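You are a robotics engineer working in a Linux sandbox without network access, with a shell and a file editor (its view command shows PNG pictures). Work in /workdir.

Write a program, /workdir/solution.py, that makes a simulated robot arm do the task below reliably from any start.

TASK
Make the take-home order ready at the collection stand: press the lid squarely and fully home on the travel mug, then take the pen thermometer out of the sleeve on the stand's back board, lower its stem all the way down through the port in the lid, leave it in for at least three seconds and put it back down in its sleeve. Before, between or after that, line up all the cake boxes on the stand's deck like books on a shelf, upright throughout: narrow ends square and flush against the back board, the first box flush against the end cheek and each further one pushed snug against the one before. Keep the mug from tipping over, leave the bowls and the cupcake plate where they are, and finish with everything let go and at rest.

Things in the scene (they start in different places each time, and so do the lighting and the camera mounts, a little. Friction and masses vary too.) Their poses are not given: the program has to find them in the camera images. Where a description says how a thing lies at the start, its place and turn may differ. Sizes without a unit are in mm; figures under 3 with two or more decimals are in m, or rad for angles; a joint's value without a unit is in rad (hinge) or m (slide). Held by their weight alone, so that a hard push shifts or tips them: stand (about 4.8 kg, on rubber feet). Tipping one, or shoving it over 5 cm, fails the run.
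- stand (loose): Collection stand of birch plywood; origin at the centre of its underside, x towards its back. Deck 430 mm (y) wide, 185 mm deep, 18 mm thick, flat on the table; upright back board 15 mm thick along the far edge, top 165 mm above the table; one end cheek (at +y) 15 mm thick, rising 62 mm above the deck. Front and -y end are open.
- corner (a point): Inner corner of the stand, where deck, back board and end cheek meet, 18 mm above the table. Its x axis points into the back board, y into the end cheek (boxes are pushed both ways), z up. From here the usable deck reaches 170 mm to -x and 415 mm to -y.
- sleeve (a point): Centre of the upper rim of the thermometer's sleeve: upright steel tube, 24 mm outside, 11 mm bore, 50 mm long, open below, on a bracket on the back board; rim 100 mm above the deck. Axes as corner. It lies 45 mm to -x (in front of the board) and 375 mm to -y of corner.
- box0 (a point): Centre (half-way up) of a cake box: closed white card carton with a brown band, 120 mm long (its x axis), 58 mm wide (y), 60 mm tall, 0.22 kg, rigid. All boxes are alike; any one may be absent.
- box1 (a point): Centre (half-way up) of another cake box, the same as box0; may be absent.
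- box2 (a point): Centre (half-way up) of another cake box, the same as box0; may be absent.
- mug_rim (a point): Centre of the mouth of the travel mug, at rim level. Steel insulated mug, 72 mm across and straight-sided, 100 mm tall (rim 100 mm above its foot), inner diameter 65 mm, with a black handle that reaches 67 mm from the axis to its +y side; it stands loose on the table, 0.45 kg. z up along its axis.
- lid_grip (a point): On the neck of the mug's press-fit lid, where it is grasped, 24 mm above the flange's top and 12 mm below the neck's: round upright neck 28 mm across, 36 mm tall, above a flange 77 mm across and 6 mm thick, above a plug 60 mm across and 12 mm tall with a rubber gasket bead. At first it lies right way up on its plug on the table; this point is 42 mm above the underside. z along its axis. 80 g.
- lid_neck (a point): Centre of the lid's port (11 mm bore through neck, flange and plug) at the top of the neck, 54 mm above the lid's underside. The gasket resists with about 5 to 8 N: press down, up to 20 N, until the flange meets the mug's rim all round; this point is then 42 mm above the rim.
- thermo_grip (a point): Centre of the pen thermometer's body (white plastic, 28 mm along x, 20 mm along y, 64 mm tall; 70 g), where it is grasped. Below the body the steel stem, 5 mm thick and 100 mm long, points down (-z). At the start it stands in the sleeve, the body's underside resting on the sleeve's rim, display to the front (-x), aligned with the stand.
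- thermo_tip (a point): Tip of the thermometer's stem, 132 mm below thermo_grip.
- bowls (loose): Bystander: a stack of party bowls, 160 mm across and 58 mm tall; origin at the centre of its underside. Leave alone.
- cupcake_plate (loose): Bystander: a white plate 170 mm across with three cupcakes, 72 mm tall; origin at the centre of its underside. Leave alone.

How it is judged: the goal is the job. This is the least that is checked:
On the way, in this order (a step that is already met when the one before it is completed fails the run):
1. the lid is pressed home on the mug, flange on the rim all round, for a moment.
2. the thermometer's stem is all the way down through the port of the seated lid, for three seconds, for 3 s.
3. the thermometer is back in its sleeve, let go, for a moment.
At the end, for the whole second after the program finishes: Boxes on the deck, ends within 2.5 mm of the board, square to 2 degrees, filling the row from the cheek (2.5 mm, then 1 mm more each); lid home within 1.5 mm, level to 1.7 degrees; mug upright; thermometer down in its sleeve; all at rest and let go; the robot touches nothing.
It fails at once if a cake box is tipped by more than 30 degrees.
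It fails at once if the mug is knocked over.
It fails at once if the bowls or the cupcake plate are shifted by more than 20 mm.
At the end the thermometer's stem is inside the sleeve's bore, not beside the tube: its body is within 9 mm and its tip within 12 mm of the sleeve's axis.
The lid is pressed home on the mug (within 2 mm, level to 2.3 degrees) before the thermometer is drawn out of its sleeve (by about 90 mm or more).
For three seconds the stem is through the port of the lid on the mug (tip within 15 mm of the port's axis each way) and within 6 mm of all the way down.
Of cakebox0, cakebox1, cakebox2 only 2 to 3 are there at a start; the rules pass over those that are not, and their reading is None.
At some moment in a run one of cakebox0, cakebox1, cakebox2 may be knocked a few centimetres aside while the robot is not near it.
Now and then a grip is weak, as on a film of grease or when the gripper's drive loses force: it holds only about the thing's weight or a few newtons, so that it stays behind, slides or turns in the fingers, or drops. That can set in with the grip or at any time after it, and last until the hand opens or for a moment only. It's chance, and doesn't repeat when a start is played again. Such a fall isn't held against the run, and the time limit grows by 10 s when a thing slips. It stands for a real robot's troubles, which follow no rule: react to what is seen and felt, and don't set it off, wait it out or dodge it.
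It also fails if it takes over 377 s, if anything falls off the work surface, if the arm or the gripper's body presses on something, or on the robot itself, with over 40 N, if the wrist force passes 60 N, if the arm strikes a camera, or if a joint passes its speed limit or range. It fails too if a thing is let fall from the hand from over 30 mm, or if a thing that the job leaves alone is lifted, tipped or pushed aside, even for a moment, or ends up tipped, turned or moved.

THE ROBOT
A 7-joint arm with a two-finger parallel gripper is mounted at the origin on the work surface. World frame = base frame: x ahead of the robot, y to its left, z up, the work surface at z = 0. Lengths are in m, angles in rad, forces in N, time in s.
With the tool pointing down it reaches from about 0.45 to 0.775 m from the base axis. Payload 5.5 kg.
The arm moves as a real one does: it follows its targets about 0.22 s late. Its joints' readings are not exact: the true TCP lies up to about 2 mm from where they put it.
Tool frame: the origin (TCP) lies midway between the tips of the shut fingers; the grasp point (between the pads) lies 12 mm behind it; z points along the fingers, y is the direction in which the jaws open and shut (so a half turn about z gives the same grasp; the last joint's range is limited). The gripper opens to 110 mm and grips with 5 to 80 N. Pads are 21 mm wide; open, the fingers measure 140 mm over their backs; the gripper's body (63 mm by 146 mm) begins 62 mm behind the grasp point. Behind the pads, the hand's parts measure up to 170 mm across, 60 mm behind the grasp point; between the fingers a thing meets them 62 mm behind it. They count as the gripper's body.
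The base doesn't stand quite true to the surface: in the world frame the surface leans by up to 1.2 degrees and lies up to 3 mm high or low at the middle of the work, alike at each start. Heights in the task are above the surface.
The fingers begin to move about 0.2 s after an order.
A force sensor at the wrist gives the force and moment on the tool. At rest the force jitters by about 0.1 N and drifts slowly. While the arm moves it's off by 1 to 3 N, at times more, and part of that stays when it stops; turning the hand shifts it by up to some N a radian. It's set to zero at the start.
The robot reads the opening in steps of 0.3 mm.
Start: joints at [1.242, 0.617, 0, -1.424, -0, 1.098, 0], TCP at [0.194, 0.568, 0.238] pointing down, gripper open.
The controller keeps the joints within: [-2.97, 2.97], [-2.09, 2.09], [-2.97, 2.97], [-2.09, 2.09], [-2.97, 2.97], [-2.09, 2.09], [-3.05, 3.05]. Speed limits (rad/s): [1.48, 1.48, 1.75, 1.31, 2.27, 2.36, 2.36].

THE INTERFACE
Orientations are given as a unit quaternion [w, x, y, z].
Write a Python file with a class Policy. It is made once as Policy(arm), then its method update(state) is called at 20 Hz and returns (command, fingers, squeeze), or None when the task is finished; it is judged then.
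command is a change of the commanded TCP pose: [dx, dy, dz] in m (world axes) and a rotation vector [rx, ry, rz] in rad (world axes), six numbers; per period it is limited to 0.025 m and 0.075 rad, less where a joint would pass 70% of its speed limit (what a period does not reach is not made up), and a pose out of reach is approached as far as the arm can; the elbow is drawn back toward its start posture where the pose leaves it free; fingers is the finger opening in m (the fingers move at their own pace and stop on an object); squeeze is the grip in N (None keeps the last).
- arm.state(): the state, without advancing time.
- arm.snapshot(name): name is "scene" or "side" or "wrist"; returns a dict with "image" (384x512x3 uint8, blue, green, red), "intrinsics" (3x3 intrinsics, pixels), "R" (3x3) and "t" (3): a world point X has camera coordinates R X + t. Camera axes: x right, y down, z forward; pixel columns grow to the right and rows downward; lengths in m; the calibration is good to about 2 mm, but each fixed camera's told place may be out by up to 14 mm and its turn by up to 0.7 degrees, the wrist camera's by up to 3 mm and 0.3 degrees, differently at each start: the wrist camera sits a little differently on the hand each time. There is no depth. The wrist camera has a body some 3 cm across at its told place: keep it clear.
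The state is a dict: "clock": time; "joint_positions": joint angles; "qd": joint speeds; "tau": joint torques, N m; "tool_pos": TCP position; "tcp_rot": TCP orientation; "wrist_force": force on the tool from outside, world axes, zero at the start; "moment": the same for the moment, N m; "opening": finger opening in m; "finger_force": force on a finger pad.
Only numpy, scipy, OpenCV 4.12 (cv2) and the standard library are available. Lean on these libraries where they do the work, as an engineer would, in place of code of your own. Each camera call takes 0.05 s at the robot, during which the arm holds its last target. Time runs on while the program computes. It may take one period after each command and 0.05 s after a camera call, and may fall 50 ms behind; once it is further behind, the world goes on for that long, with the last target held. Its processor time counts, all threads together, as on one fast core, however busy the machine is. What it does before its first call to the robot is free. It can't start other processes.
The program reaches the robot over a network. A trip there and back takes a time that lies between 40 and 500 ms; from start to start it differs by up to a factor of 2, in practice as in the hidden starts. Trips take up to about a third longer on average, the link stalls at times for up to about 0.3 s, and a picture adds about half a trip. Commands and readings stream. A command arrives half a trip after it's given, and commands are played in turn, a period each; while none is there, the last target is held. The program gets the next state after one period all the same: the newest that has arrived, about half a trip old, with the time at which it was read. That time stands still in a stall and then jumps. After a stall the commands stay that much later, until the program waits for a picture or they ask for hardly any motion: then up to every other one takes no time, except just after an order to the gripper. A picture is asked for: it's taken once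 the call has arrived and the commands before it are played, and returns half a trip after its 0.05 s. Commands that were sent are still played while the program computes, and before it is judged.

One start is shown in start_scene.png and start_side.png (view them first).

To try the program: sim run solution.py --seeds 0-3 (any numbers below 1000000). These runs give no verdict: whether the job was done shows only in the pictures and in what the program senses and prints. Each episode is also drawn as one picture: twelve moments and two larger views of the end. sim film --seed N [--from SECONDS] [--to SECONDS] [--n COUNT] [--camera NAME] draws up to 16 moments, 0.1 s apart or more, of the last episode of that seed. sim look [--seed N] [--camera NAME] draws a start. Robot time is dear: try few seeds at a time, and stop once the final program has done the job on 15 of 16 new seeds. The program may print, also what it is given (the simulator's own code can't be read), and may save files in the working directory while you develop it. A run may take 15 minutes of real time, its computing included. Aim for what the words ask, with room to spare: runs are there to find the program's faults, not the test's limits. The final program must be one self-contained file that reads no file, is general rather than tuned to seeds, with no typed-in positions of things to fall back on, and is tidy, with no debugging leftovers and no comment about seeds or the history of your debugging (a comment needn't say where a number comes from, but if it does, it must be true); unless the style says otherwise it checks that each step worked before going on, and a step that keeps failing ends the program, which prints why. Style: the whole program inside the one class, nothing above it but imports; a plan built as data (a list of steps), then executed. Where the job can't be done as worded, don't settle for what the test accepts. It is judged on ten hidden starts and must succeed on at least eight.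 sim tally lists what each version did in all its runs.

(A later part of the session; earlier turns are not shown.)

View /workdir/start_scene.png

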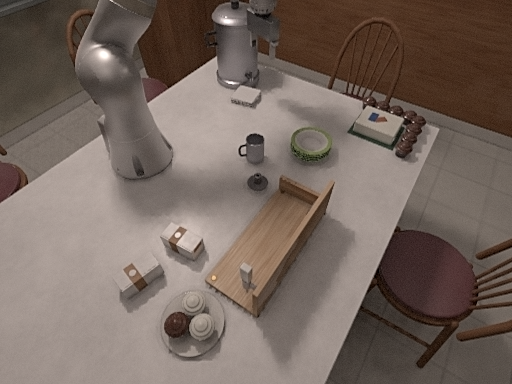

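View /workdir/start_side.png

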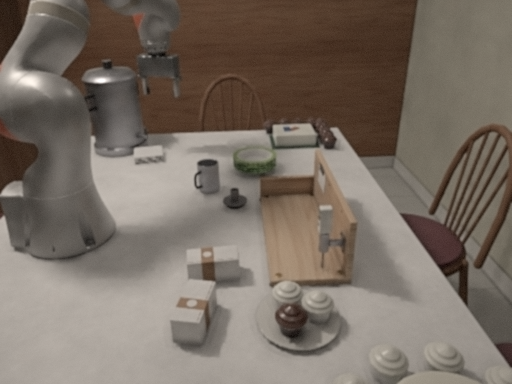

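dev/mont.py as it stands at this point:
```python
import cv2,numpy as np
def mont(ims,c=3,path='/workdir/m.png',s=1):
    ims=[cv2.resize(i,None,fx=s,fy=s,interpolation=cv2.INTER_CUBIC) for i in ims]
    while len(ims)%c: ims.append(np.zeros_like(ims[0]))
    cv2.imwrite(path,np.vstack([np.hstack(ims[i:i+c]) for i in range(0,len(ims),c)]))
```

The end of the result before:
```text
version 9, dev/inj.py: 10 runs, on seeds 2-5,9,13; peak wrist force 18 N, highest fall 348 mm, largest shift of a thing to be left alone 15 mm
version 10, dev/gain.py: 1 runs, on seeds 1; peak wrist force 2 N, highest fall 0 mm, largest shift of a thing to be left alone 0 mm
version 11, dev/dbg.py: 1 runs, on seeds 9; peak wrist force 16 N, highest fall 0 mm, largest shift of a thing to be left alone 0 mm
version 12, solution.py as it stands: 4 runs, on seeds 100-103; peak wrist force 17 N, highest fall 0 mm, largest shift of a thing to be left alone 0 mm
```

```bash
cd /workdir/dev && cat > t11.py <<'E'
from mont import *
ims=[]
for n in '32_3 32_4 34_3 34_4 36_4 36_5 38_13 38_9 40_2 41_9 42_4 30_3'.split():
    im=cv2.imread(f'../pics/film_{n}.png');a=im[:225,:300];b=im[450:675,900:1200]
    g=[cv2.cvtColor(x,6) for x in (a,b)]
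    d=cv2.merge([g[1],g[1],g[0]]);d=cv2.resize(d,None,fx=2,fy=2,interpolation=cv2.INTER_CUBIC);cv2.putText(d,n,(5,440),0,1,(0,255,0),2);ims.append(d)
mont(ims,3)
E
python t11.py; ls -l --time-style=full-iso ../pics/film_[34]* | awk '{print $7,$9}'; ls -lt --time-style=full-iso data/r_* | awk '{print $7,$9}'
```

View /workdir/m.png

```text
07:09:19.881616107 ../pics/film_30_3.png
07:12:20.050601218 ../pics/film_32_3.png
07:12:20.158010421 ../pics/film_32_4.png
07:16:02.515520788 ../pics/film_34_3.png
07:16:02.663553459 ../pics/film_34_4.png
07:19:54.776067004 ../pics/film_36_4.png
07:19:54.778746094 ../pics/film_36_5.png
07:23:54.481330666 ../pics/film_38_13.png
07:23:54.458500828 ../pics/film_38_9.png
07:25:51.418187476 ../pics/film_39_1.png
07:29:40.120076215 ../pics/film_40_2.png
07:29:58.187031048 ../pics/film_41_9.png
07:34:37.427718324 ../pics/film_42_4.png
07:42:31.968158044 ../pics/film_46_100.png
07:42:31.987507768 ../pics/film_46_101.png
07:42:31.997293277 ../pics/film_46_102.png
07:42:32.000121367 ../pics/film_46_103.png
07:34:34.076140577 data/r_78f6b40.pkl
07:29:54.956130376 data/r_982ea38.pkl
07:29:36.152129688 data/r_b951138.pkl
07:25:48.904121383 data/r_72b6837.pkl
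07:23:51.028117074 data/r_982ea35.pkl
07:23:00.908115243 data/r_b690e35.pkl
07:19:51.600108324 data/r_78f6b33.pkl
07:19:33.688107669 data/r_a08c833.pkl
07:15:59.140099827 data/r_78f6b31.pkl
07:15:46.140099352 data/r_6a3a431.pkl
07:12:17.580091730 data/r_78f6b29.pkl
07:11:34.504090155 data/r_6a3a429.pkl
07:09:17.128085134 data/r_6a3a428.pkl
07:04:54.240075526 data/r_e0c4c25.pkl
07:04:27.612074553 data/r_05f9825.pkl
07:04:20.032074276 data/r_e601925.pkl
07:01:35.124068248 data/r_68007.pkl
06:59:42.456064130 data/r_e0c4c.pkl
```

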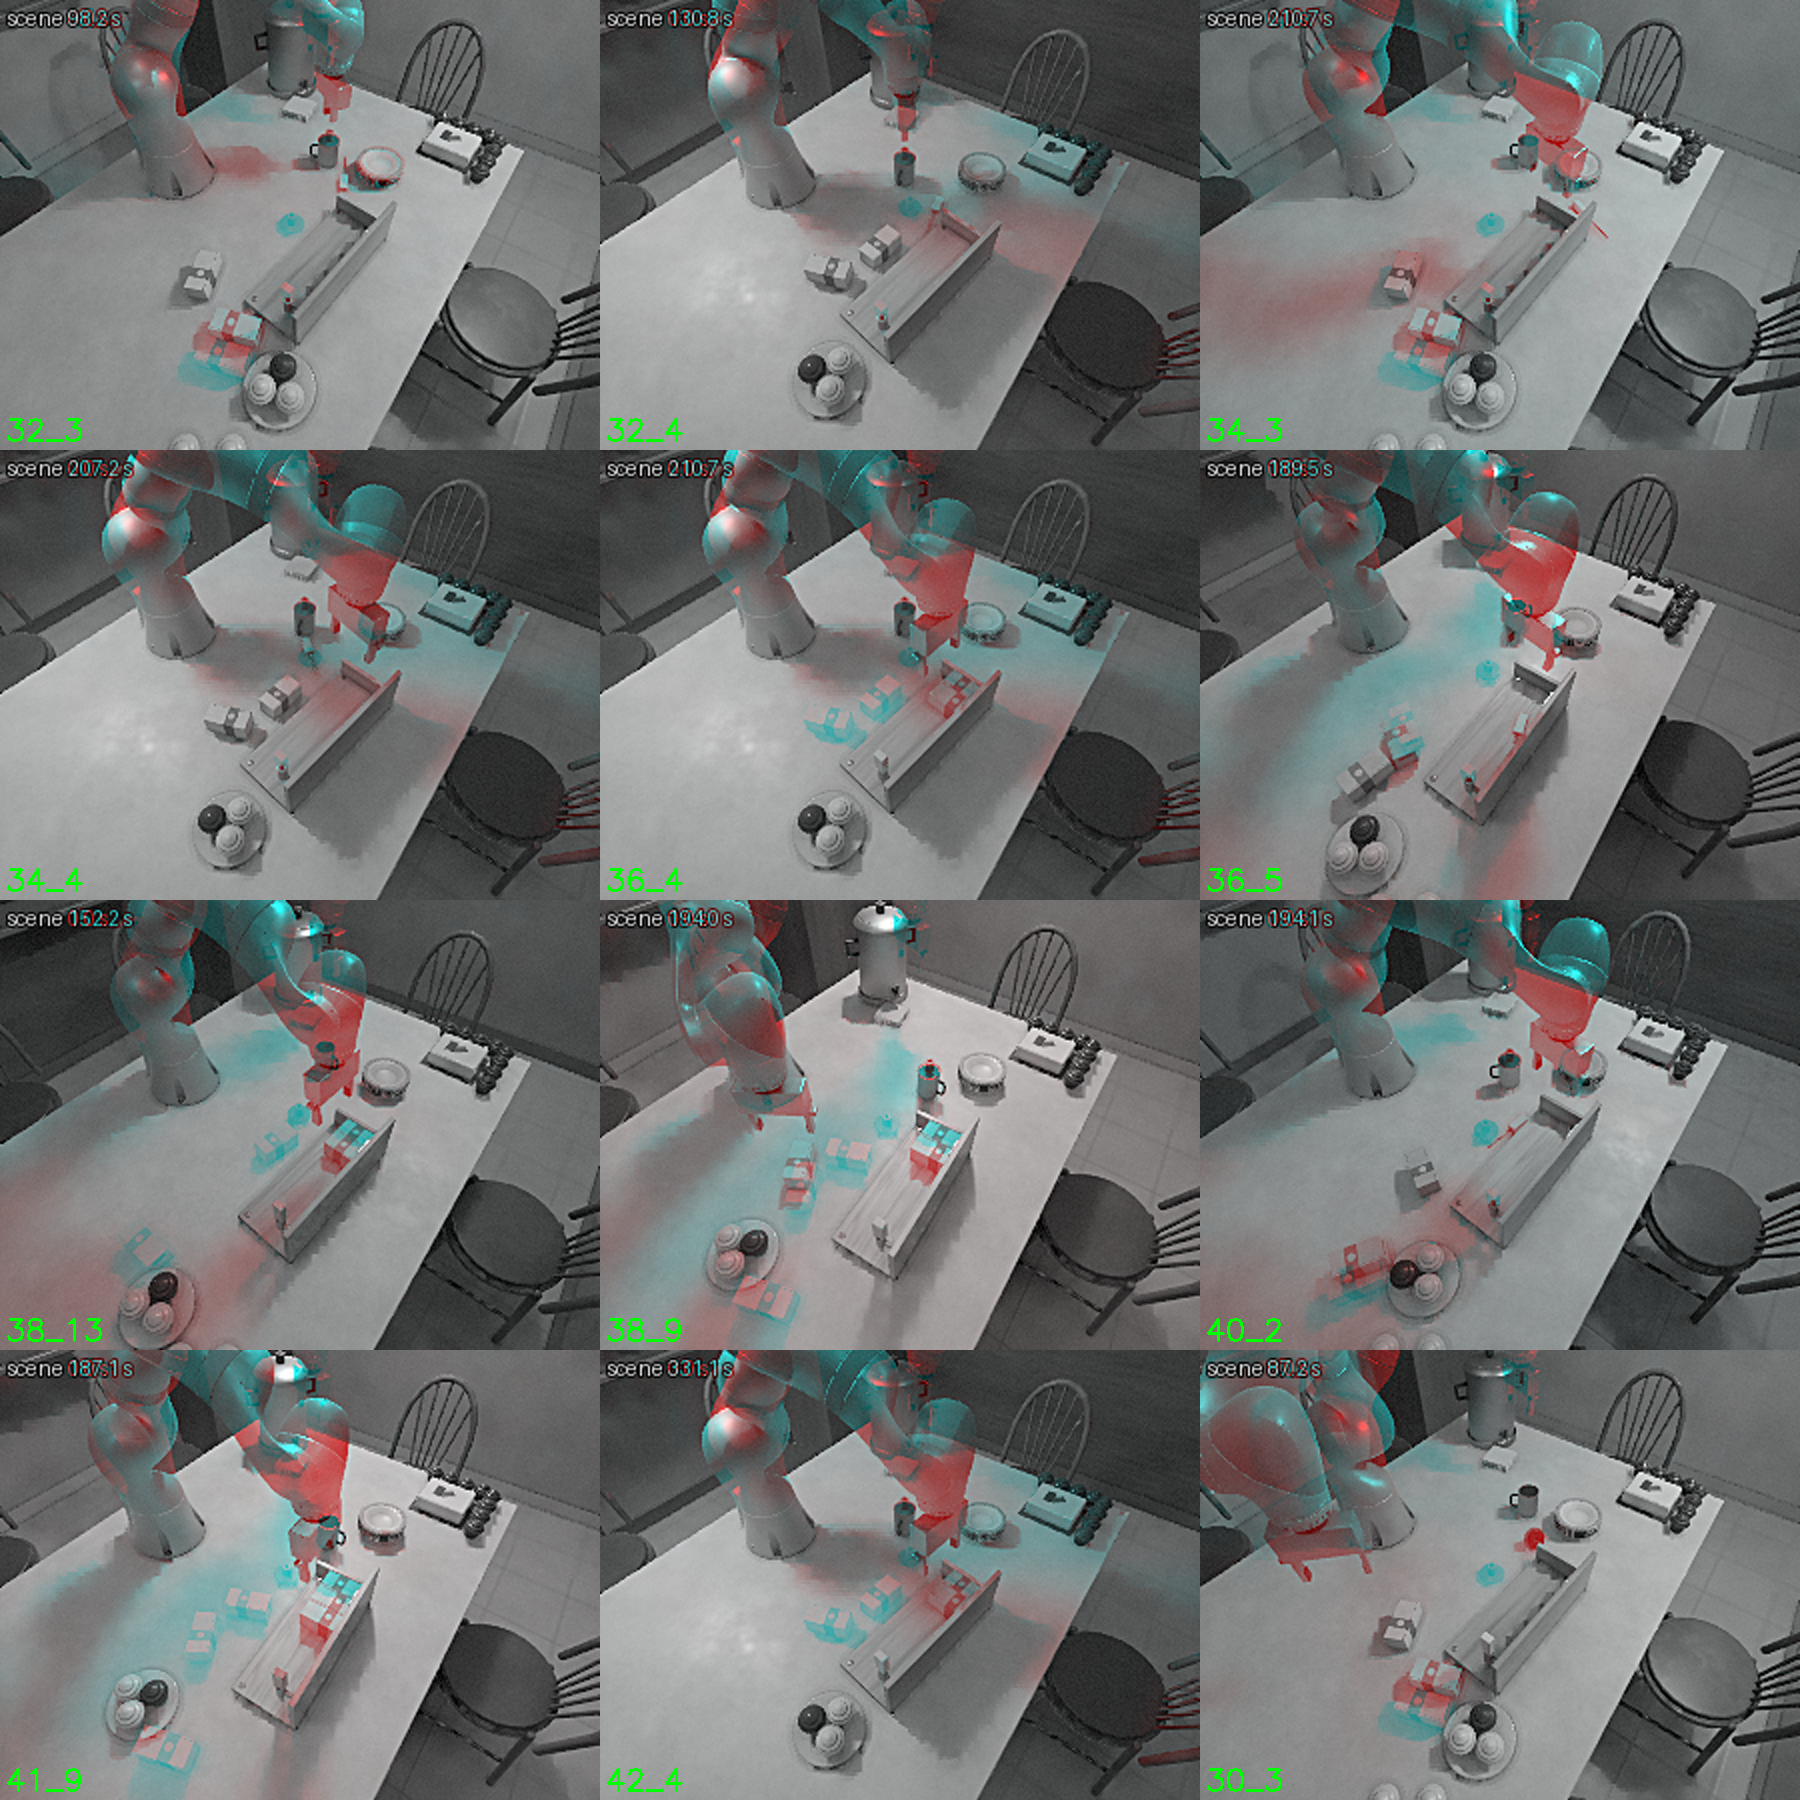

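```bash
cd /workdir; sim run solution.py --seeds 104-107
```

```text
seed 104: ran (146.82 s, 5.29 s of it while the program computed)
  peaks (forces smoothed over 0.04 s; joint_speed as a share of its limit): {'wrist_N': 15.98, 'joint_speed': 0.48}
  printed:
    42 s: lid pressed with 16 N; seen -0.7 mm from home, 0.4 degrees from level
    106 s: row of 1: -0.2 mm from the board, -0.1 mm from snug, 0.0 degrees askew
    114 s: try 1 to line up the second box failed: it slipped out of the fingers
    145 s: row of 2: -0.2 mm from the board, +0.1 mm from snug, 0.0 degrees askew
    145 s: the order is ready
seed 105: ran (129.74 s, 5.02 s of it while the program computed)
  peaks (forces smoothed over 0.04 s; joint_speed as a share of its limit): {'wrist_N': 15.78, 'joint_speed': 0.48}
  printed:
    41 s: lid pressed with 16 N; seen +1.1 mm from home, 0.2 degrees from level
    102 s: row of 1: -0.2 mm from the board, -0.2 mm from snug, 0.1 degrees askew
    128 s: row of 2: -0.2 mm from the board, +0.1 mm from snug, 0.1 degrees askew
    128 s: the order is ready
seed 106: ran (136.05 s, 4.67 s of it while the program computed)
  peaks (forces smoothed over 0.04 s; joint_speed as a share of its limit): {'wrist_N': 16.77, 'joint_speed': 0.47}
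  printed:
    42 s: lid pressed with 17 N; seen -1.0 mm from home, 0.3 degrees from level
    108 s: row of 1: -0.4 mm from the board, -0.1 mm from snug, 0.1 degrees askew
    134 s: row of 2: -0.4 mm from the board, +0.1 mm from snug, 0.1 degrees askew
    135 s: the order is ready
seed 107: ran (136.31 s, 4.76 s of it while the program computed)
  peaks (forces smoothed over 0.04 s; joint_speed as a share of its limit): {'wrist_N': 15.83, 'joint_speed': 0.48}
  printed:
    43 s: lid pressed with 16 N; seen +0.4 mm from home, 0.7 degrees from level
    109 s: row of 1: -0.2 mm from the board, +0.1 mm from snug, 0.1 degrees askew
    134 s: row of 2: -0.2 mm from the board, +0.3 mm from snug, 0.1 degrees askew
    135 s: the order is ready
seed 104 drawn, picture: /workdir/pics/film_50_104.png
seed 105 drawn, picture: /workdir/pics/film_50_105.png
seed 106 drawn, picture: /workdir/pics/film_50_106.png
seed 107 drawn, picture: /workdir/pics/film_50_107.png
4 run
```

View /workdir/pics/film_50_104.png

View /workdir/pics/film_50_105.png

View /workdir/pics/film_50_106.png

View /workdir/pics/film_50_107.png

```bash
cd /workdir; sim tally | tail -1; sim film --seed 104 --from 111 --to 122 --n 16
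```

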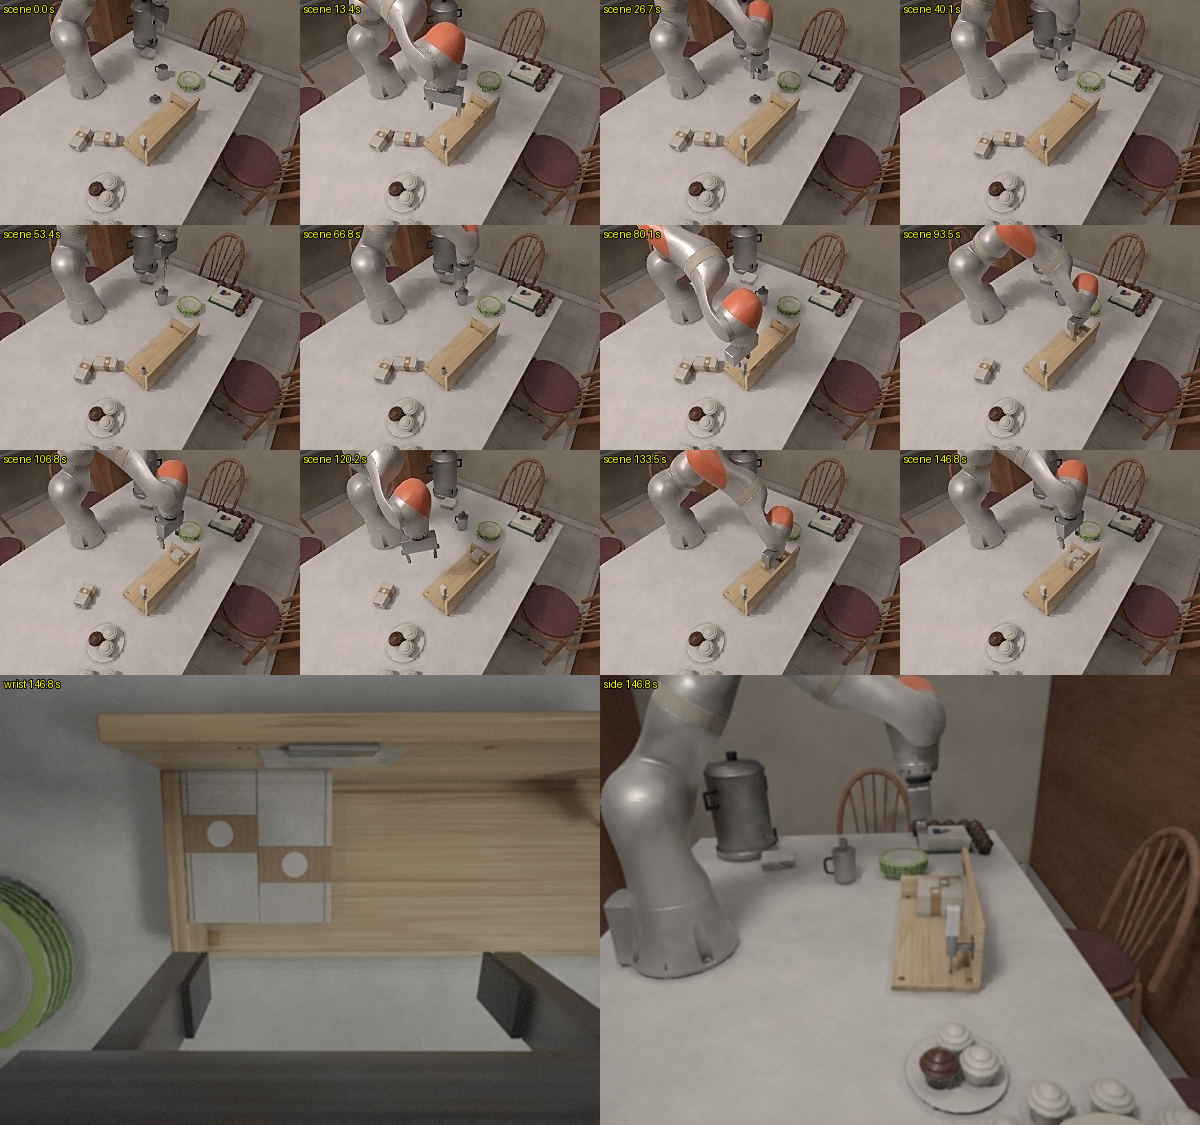

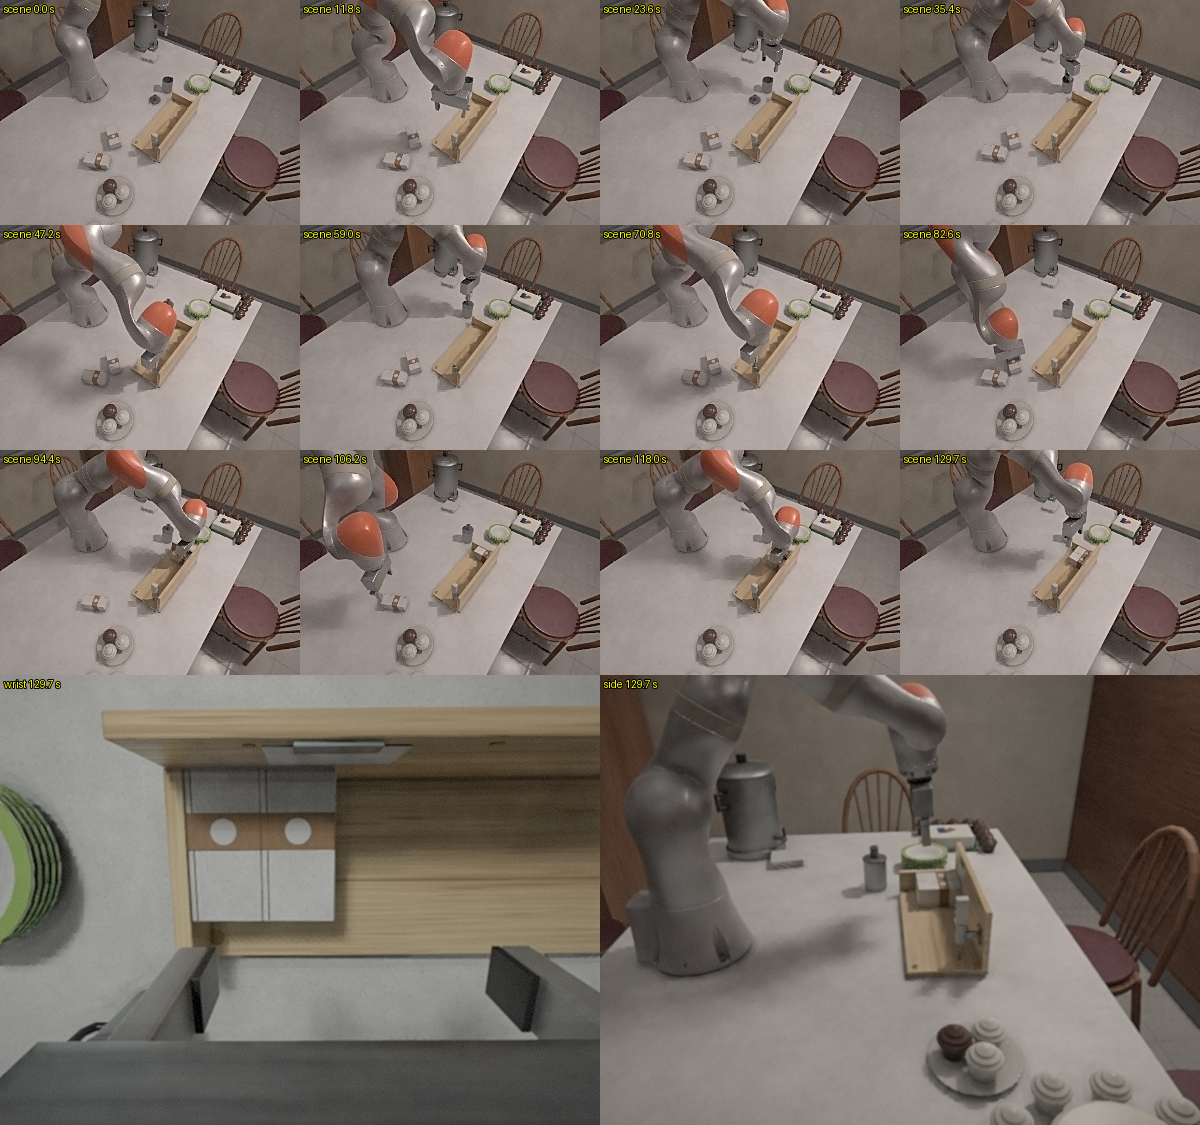

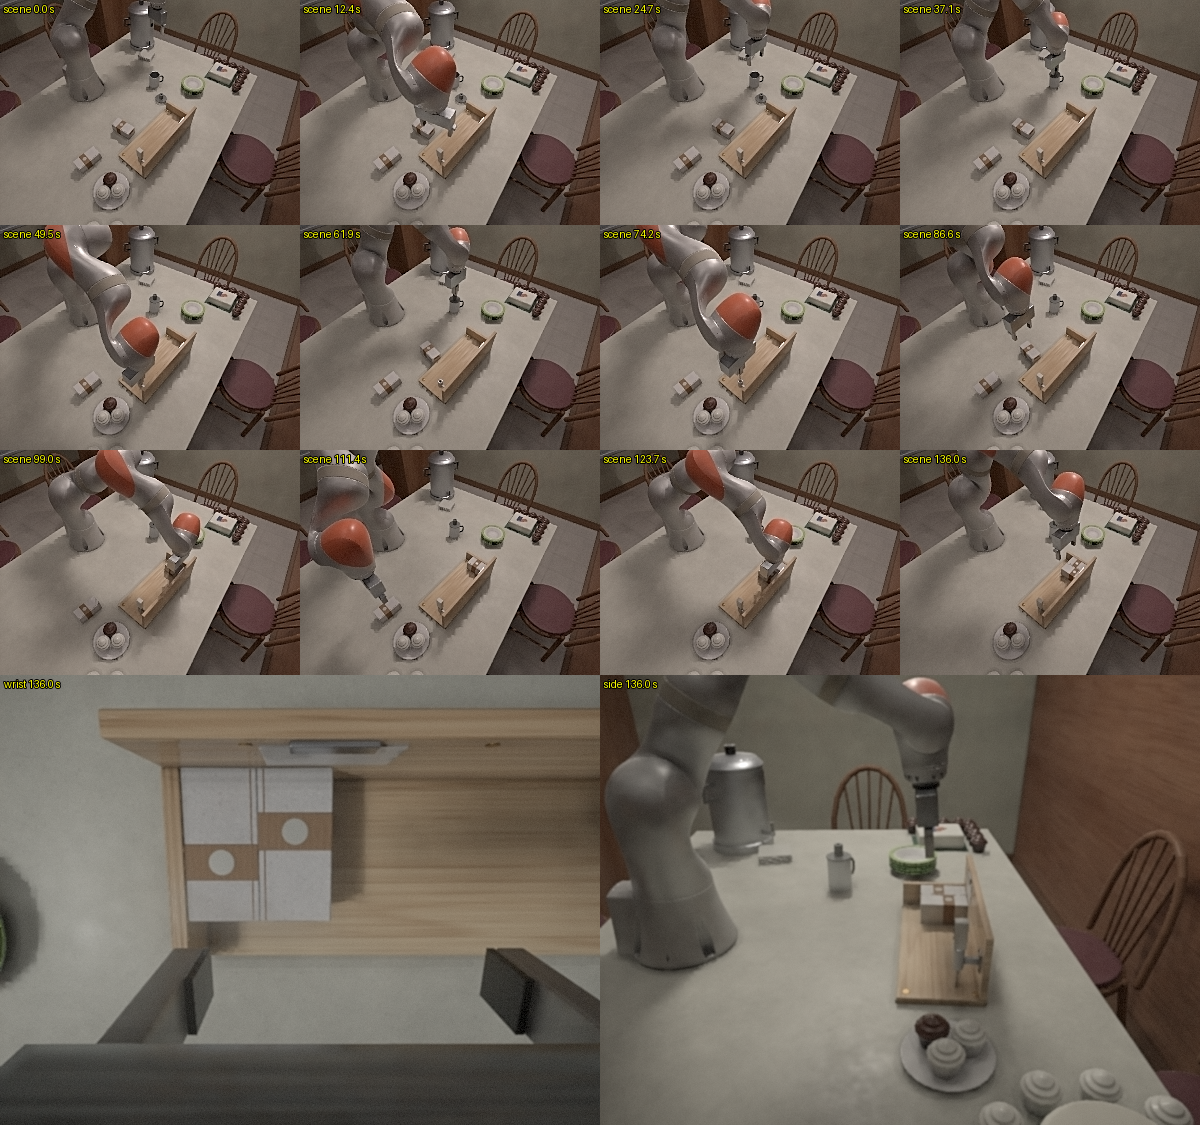

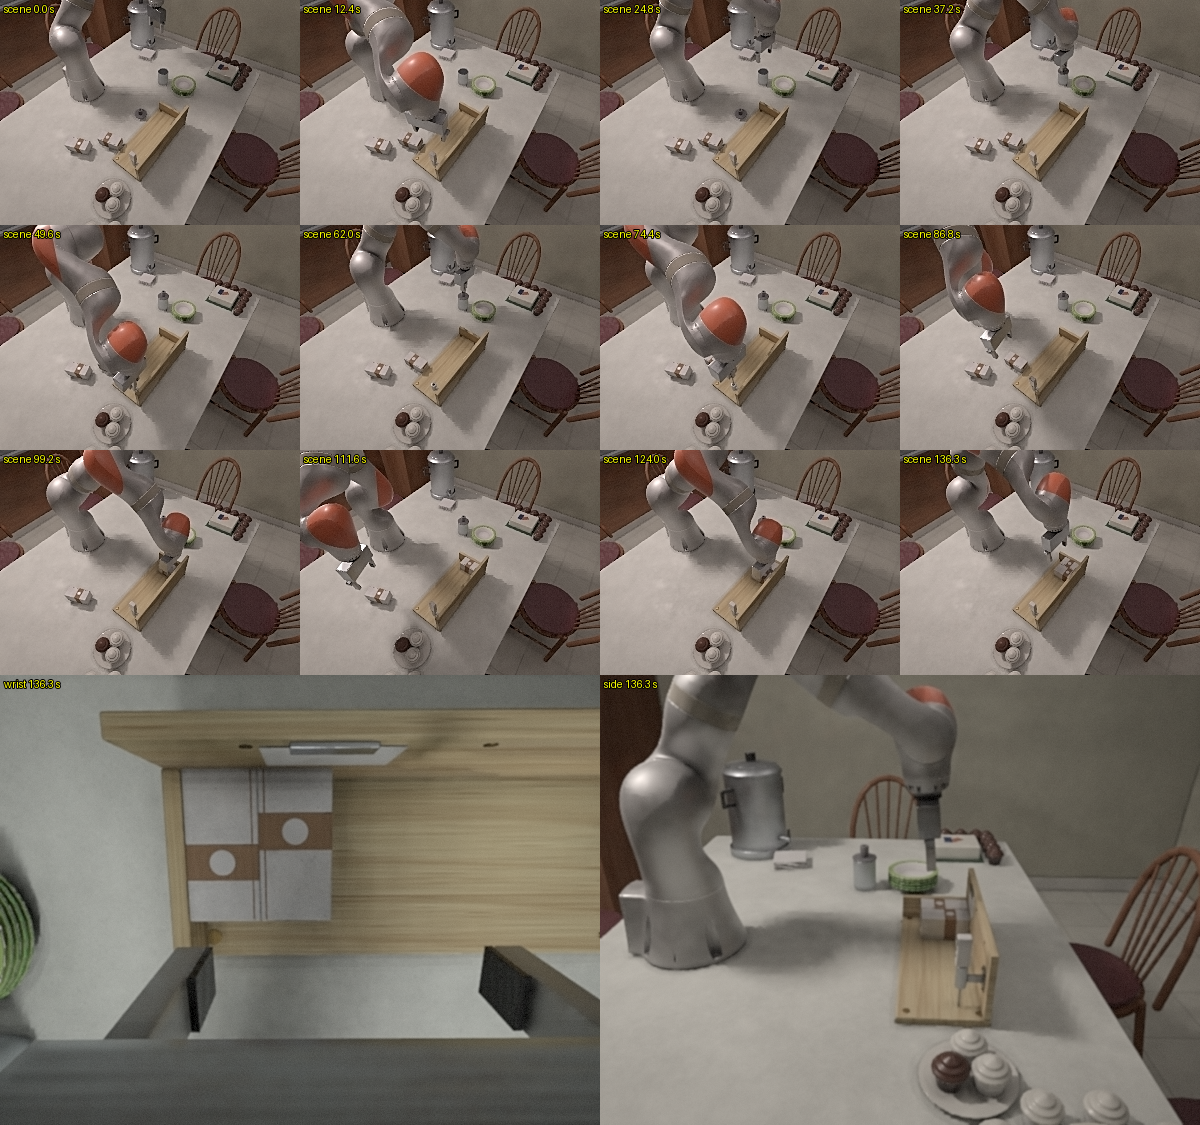

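```text
version 12, solution.py as it stands: 8 runs, on seeds 100-107; peak wrist force 17 N, highest fall 5 mm, largest shift of a thing to be left alone 0 mm
picture: /workdir/pics/part_0_104.png
```

View /workdir/pics/part_0_104.png

```bash
cd /workdir; sim run solution.py --seeds 108-111
```

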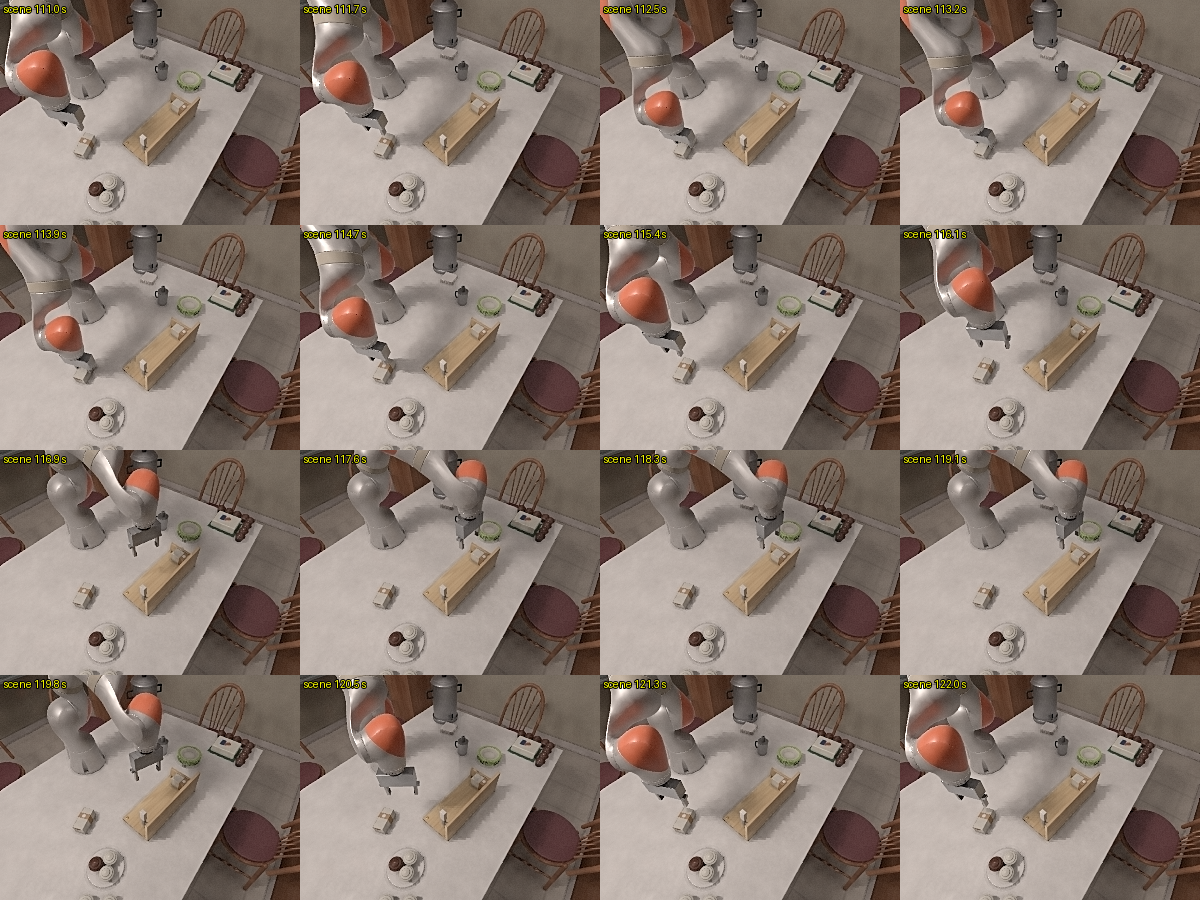

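```text
seed 108: ran (134.02 s, 4.45 s of it while the program computed)
  peaks (forces smoothed over 0.04 s; joint_speed as a share of its limit): {'wrist_N': 15.95, 'joint_speed': 0.47}
  printed:
    41 s: lid pressed with 16 N; seen -0.1 mm from home, 0.1 degrees from level
    106 s: row of 1: -0.3 mm from the board, -0.1 mm from snug, 0.1 degrees askew
    132 s: row of 2: -0.3 mm from the board, +0.1 mm from snug, 0.0 degrees askew
    133 s: the order is ready
seed 109: ran (144.06 s, 5.16 s of it while the program computed)
  peaks (forces smoothed over 0.04 s; joint_speed as a share of its limit): {'wrist_N': 16.6, 'joint_speed': 0.49}
  printed:
    41 s: lid pressed with 16 N; seen +0.9 mm from home, 0.4 degrees from level
    104 s: row of 1: -0.1 mm from the board, +0.1 mm from snug, 0.2 degrees askew
    112 s: try 1 to line up the second box failed: it slipped out of the fingers
    142 s: row of 2: -0.1 mm from the board, +0.4 mm from snug, 0.1 degrees askew
    143 s: the order is ready
seed 110: ran (160.17 s, 5.67 s of it while the program computed)
  peaks (forces smoothed over 0.04 s; joint_speed as a share of its limit): {'wrist_N': 16.57, 'joint_speed': 0.49}
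  printed:
    42 s: lid pressed with 17 N; seen +0.2 mm from home, 0.2 degrees from level
    106 s: row of 1: -0.4 mm from the board, +0.0 mm from snug, 0.1 degrees askew
    131 s: row of 2: -0.4 mm from the board, +0.3 mm from snug, 0.1 degrees askew
    158 s: row of 3: -0.4 mm from the board, +0.6 mm from snug, 0.3 degrees askew
    159 s: the order is ready
seed 111: ran (184.05 s, 6.33 s of it while the program computed)
  peaks (forces smoothed over 0.04 s; joint_speed as a share of its limit): {'wrist_N': 15.95, 'joint_speed': 0.48}
  printed:
    48 s: lid pressed with 16 N; seen -0.3 mm from home, 0.4 degrees from level
    111 s: row of 1: -0.3 mm from the board, +0.2 mm from snug, 0.1 degrees askew
    137 s: row of 2: -0.3 mm from the board, +0.4 mm from snug, 0.1 degrees askew
    148 s: try 1 to line up the third box, if any failed: it slipped out of the fingers
    182 s: row of 3: -0.3 mm from the board, +0.7 mm from snug, 0.1 degrees askew
    183 s: the order is ready
seed 108 drawn, picture: /workdir/pics/film_54_108.png
seed 109 drawn, picture: /workdir/pics/film_54_109.png
seed 110 drawn, picture: /workdir/pics/film_54_110.png
seed 111 drawn, picture: /workdir/pics/film_54_111.png
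4 run
```

View /workdir/pics/film_54_108.png

View /workdir/pics/film_54_109.png

View /workdir/pics/film_54_110.png

View /workdir/pics/film_54_111.png

```bash
cd /workdir; sim tally | tail -1
```

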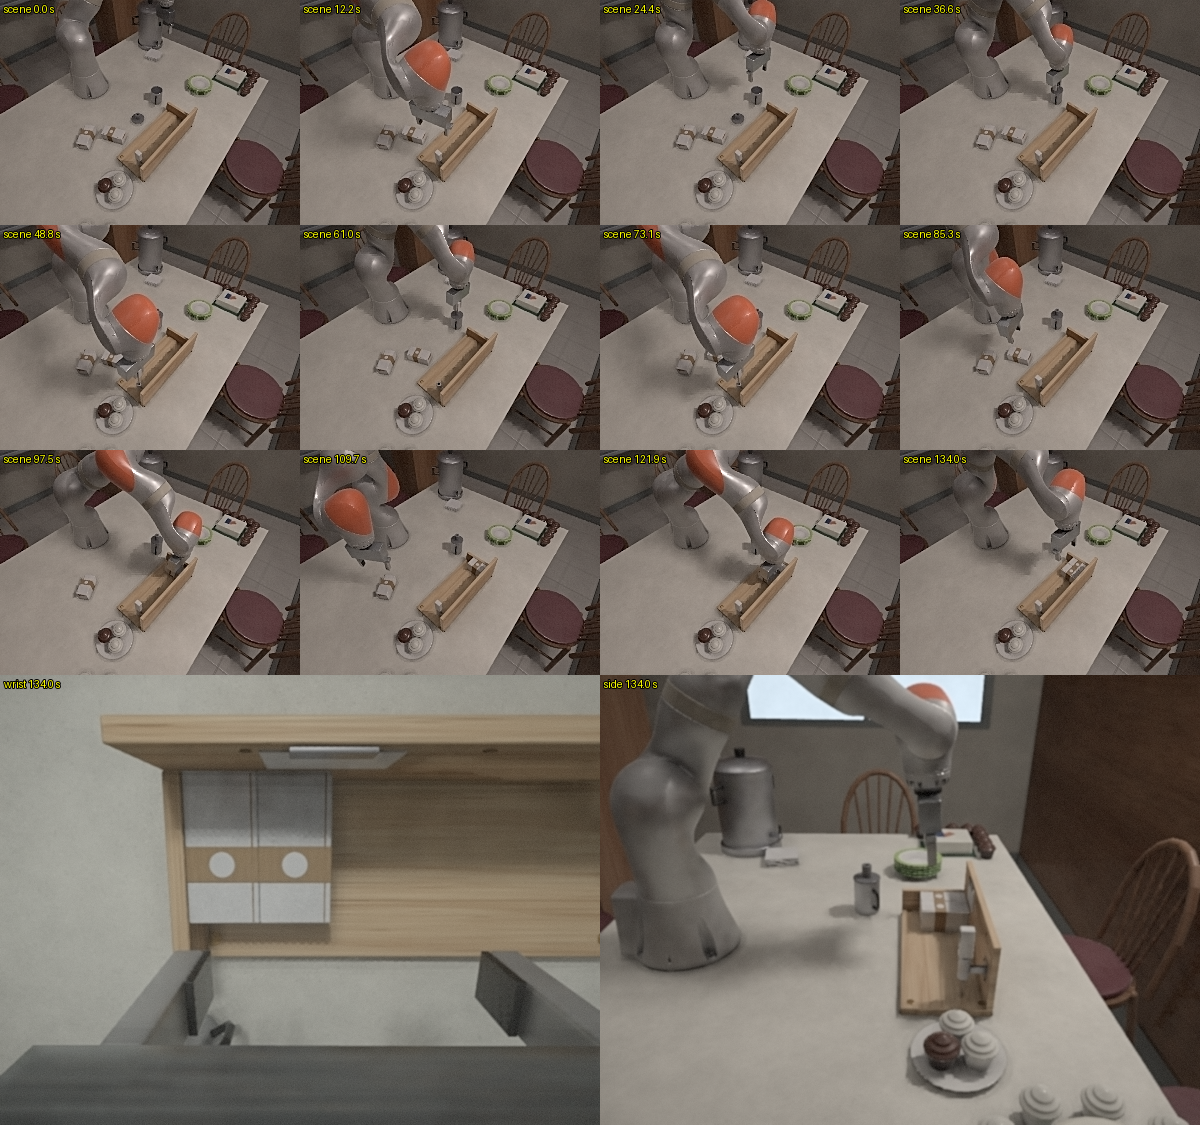

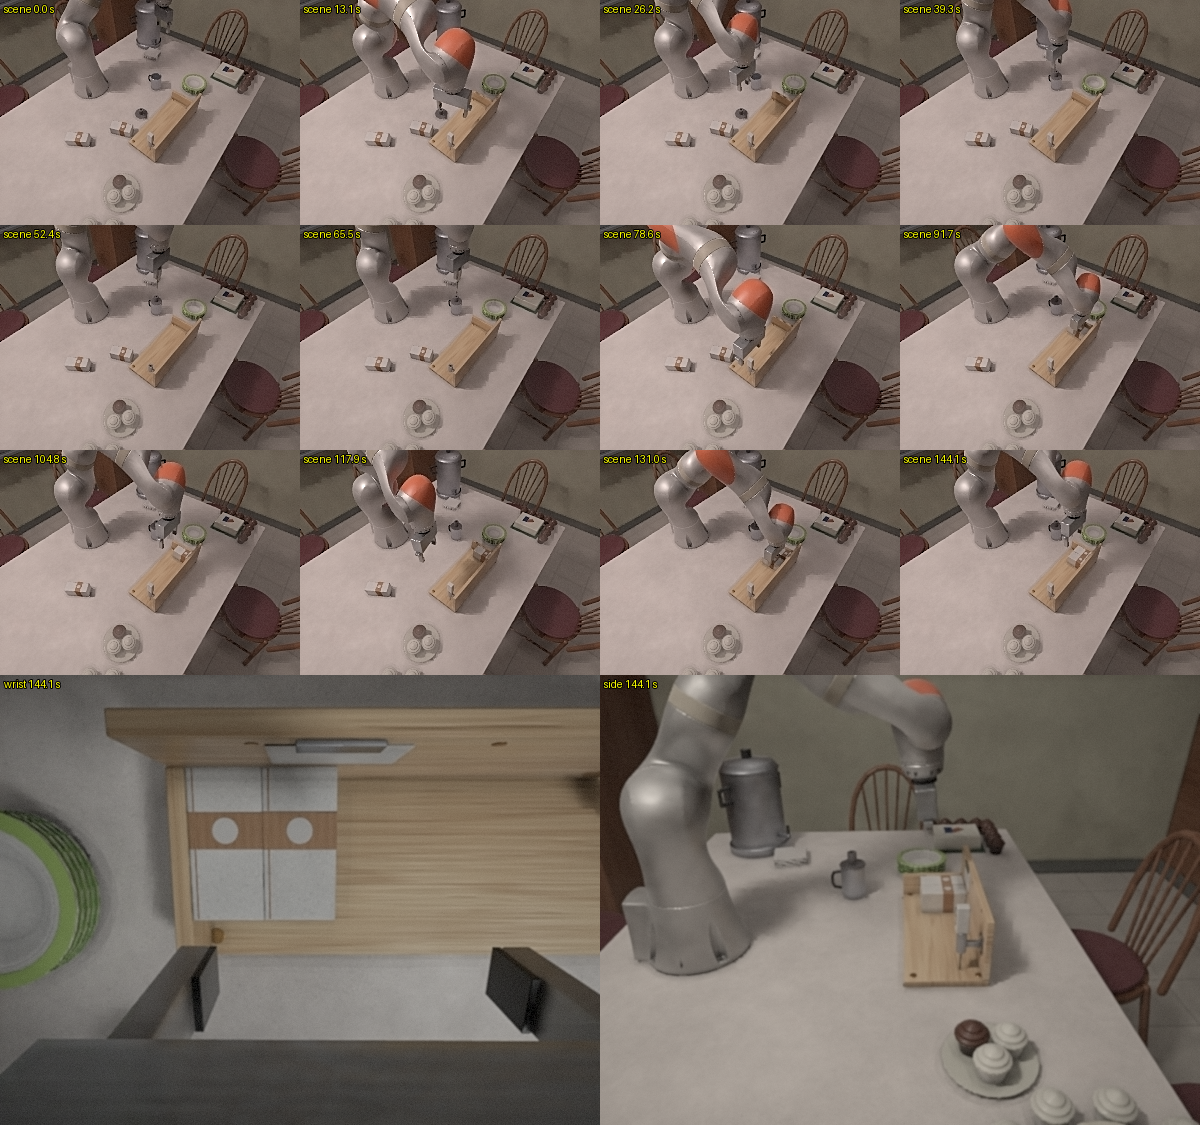

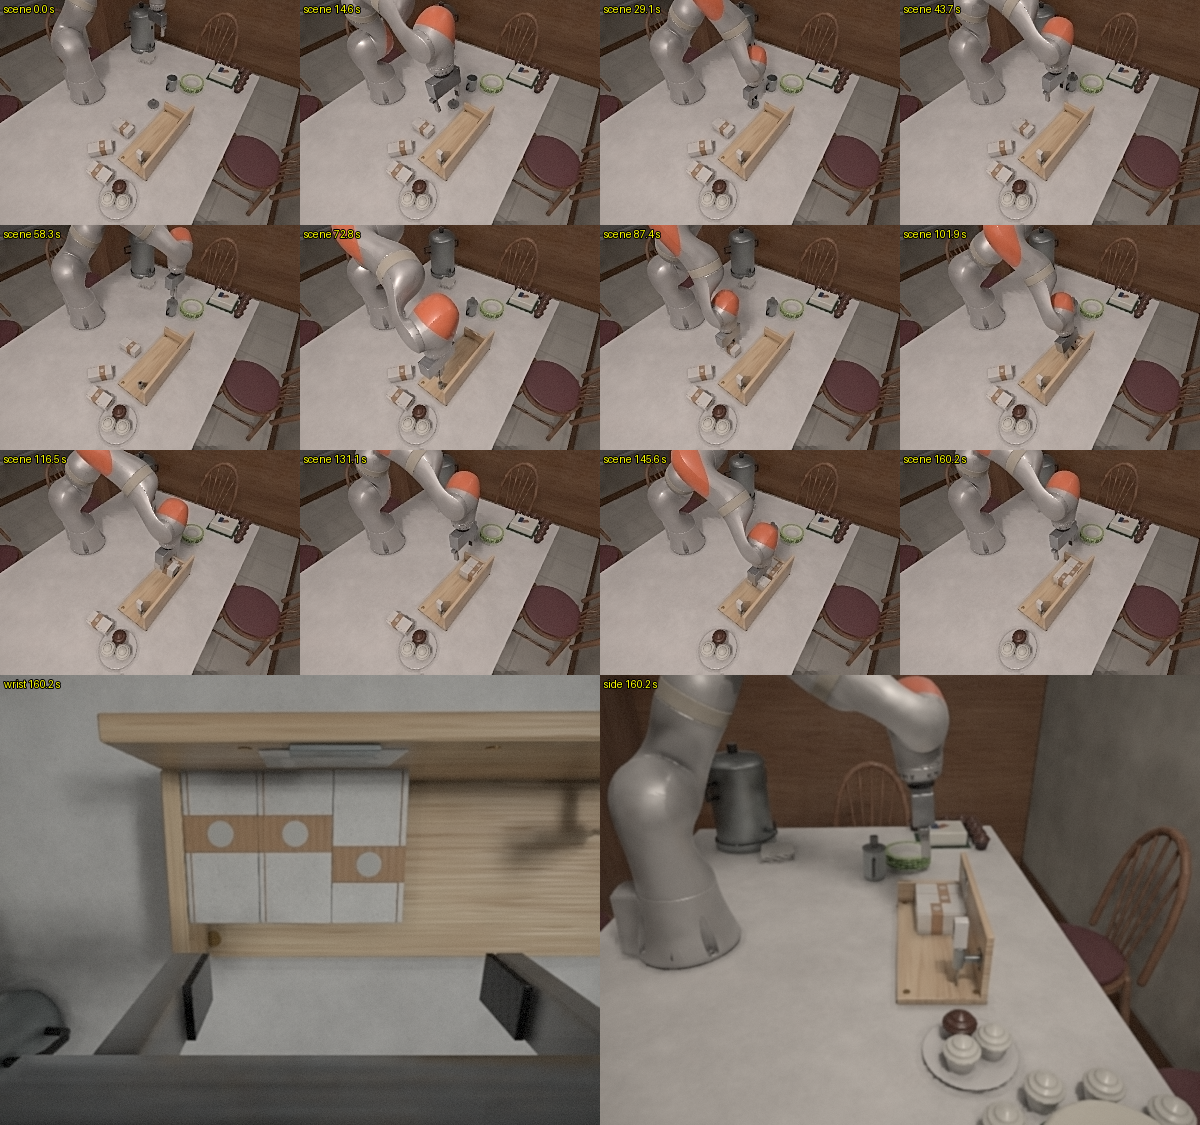

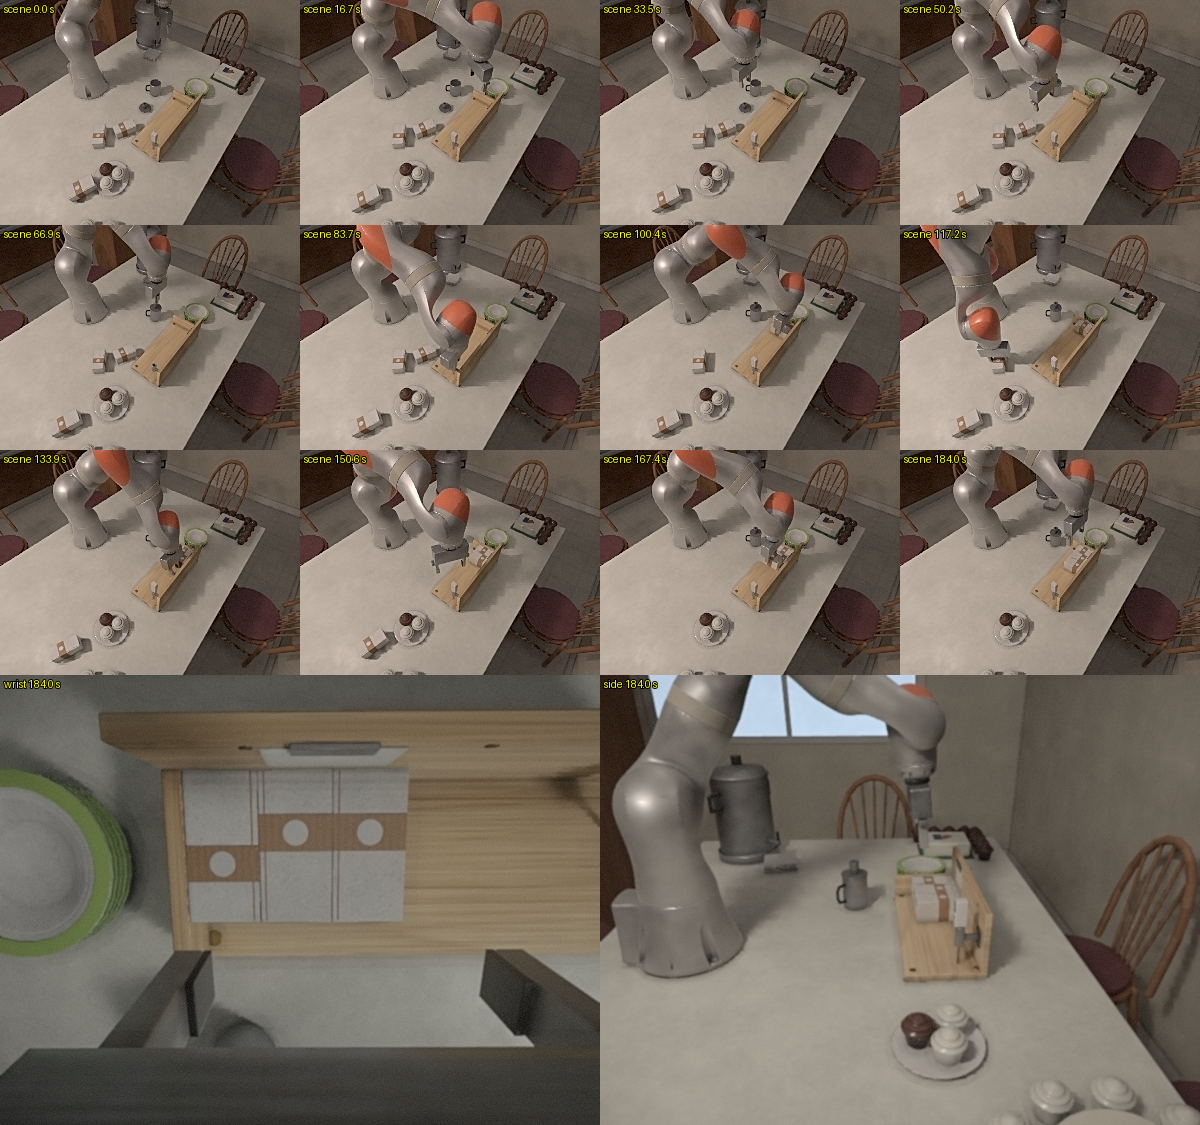

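```text
version 12, solution.py as it stands: 12 runs, on seeds 100-111; peak wrist force 17 N, highest fall 65 mm, largest shift of a thing to be left alone 0 mm
```

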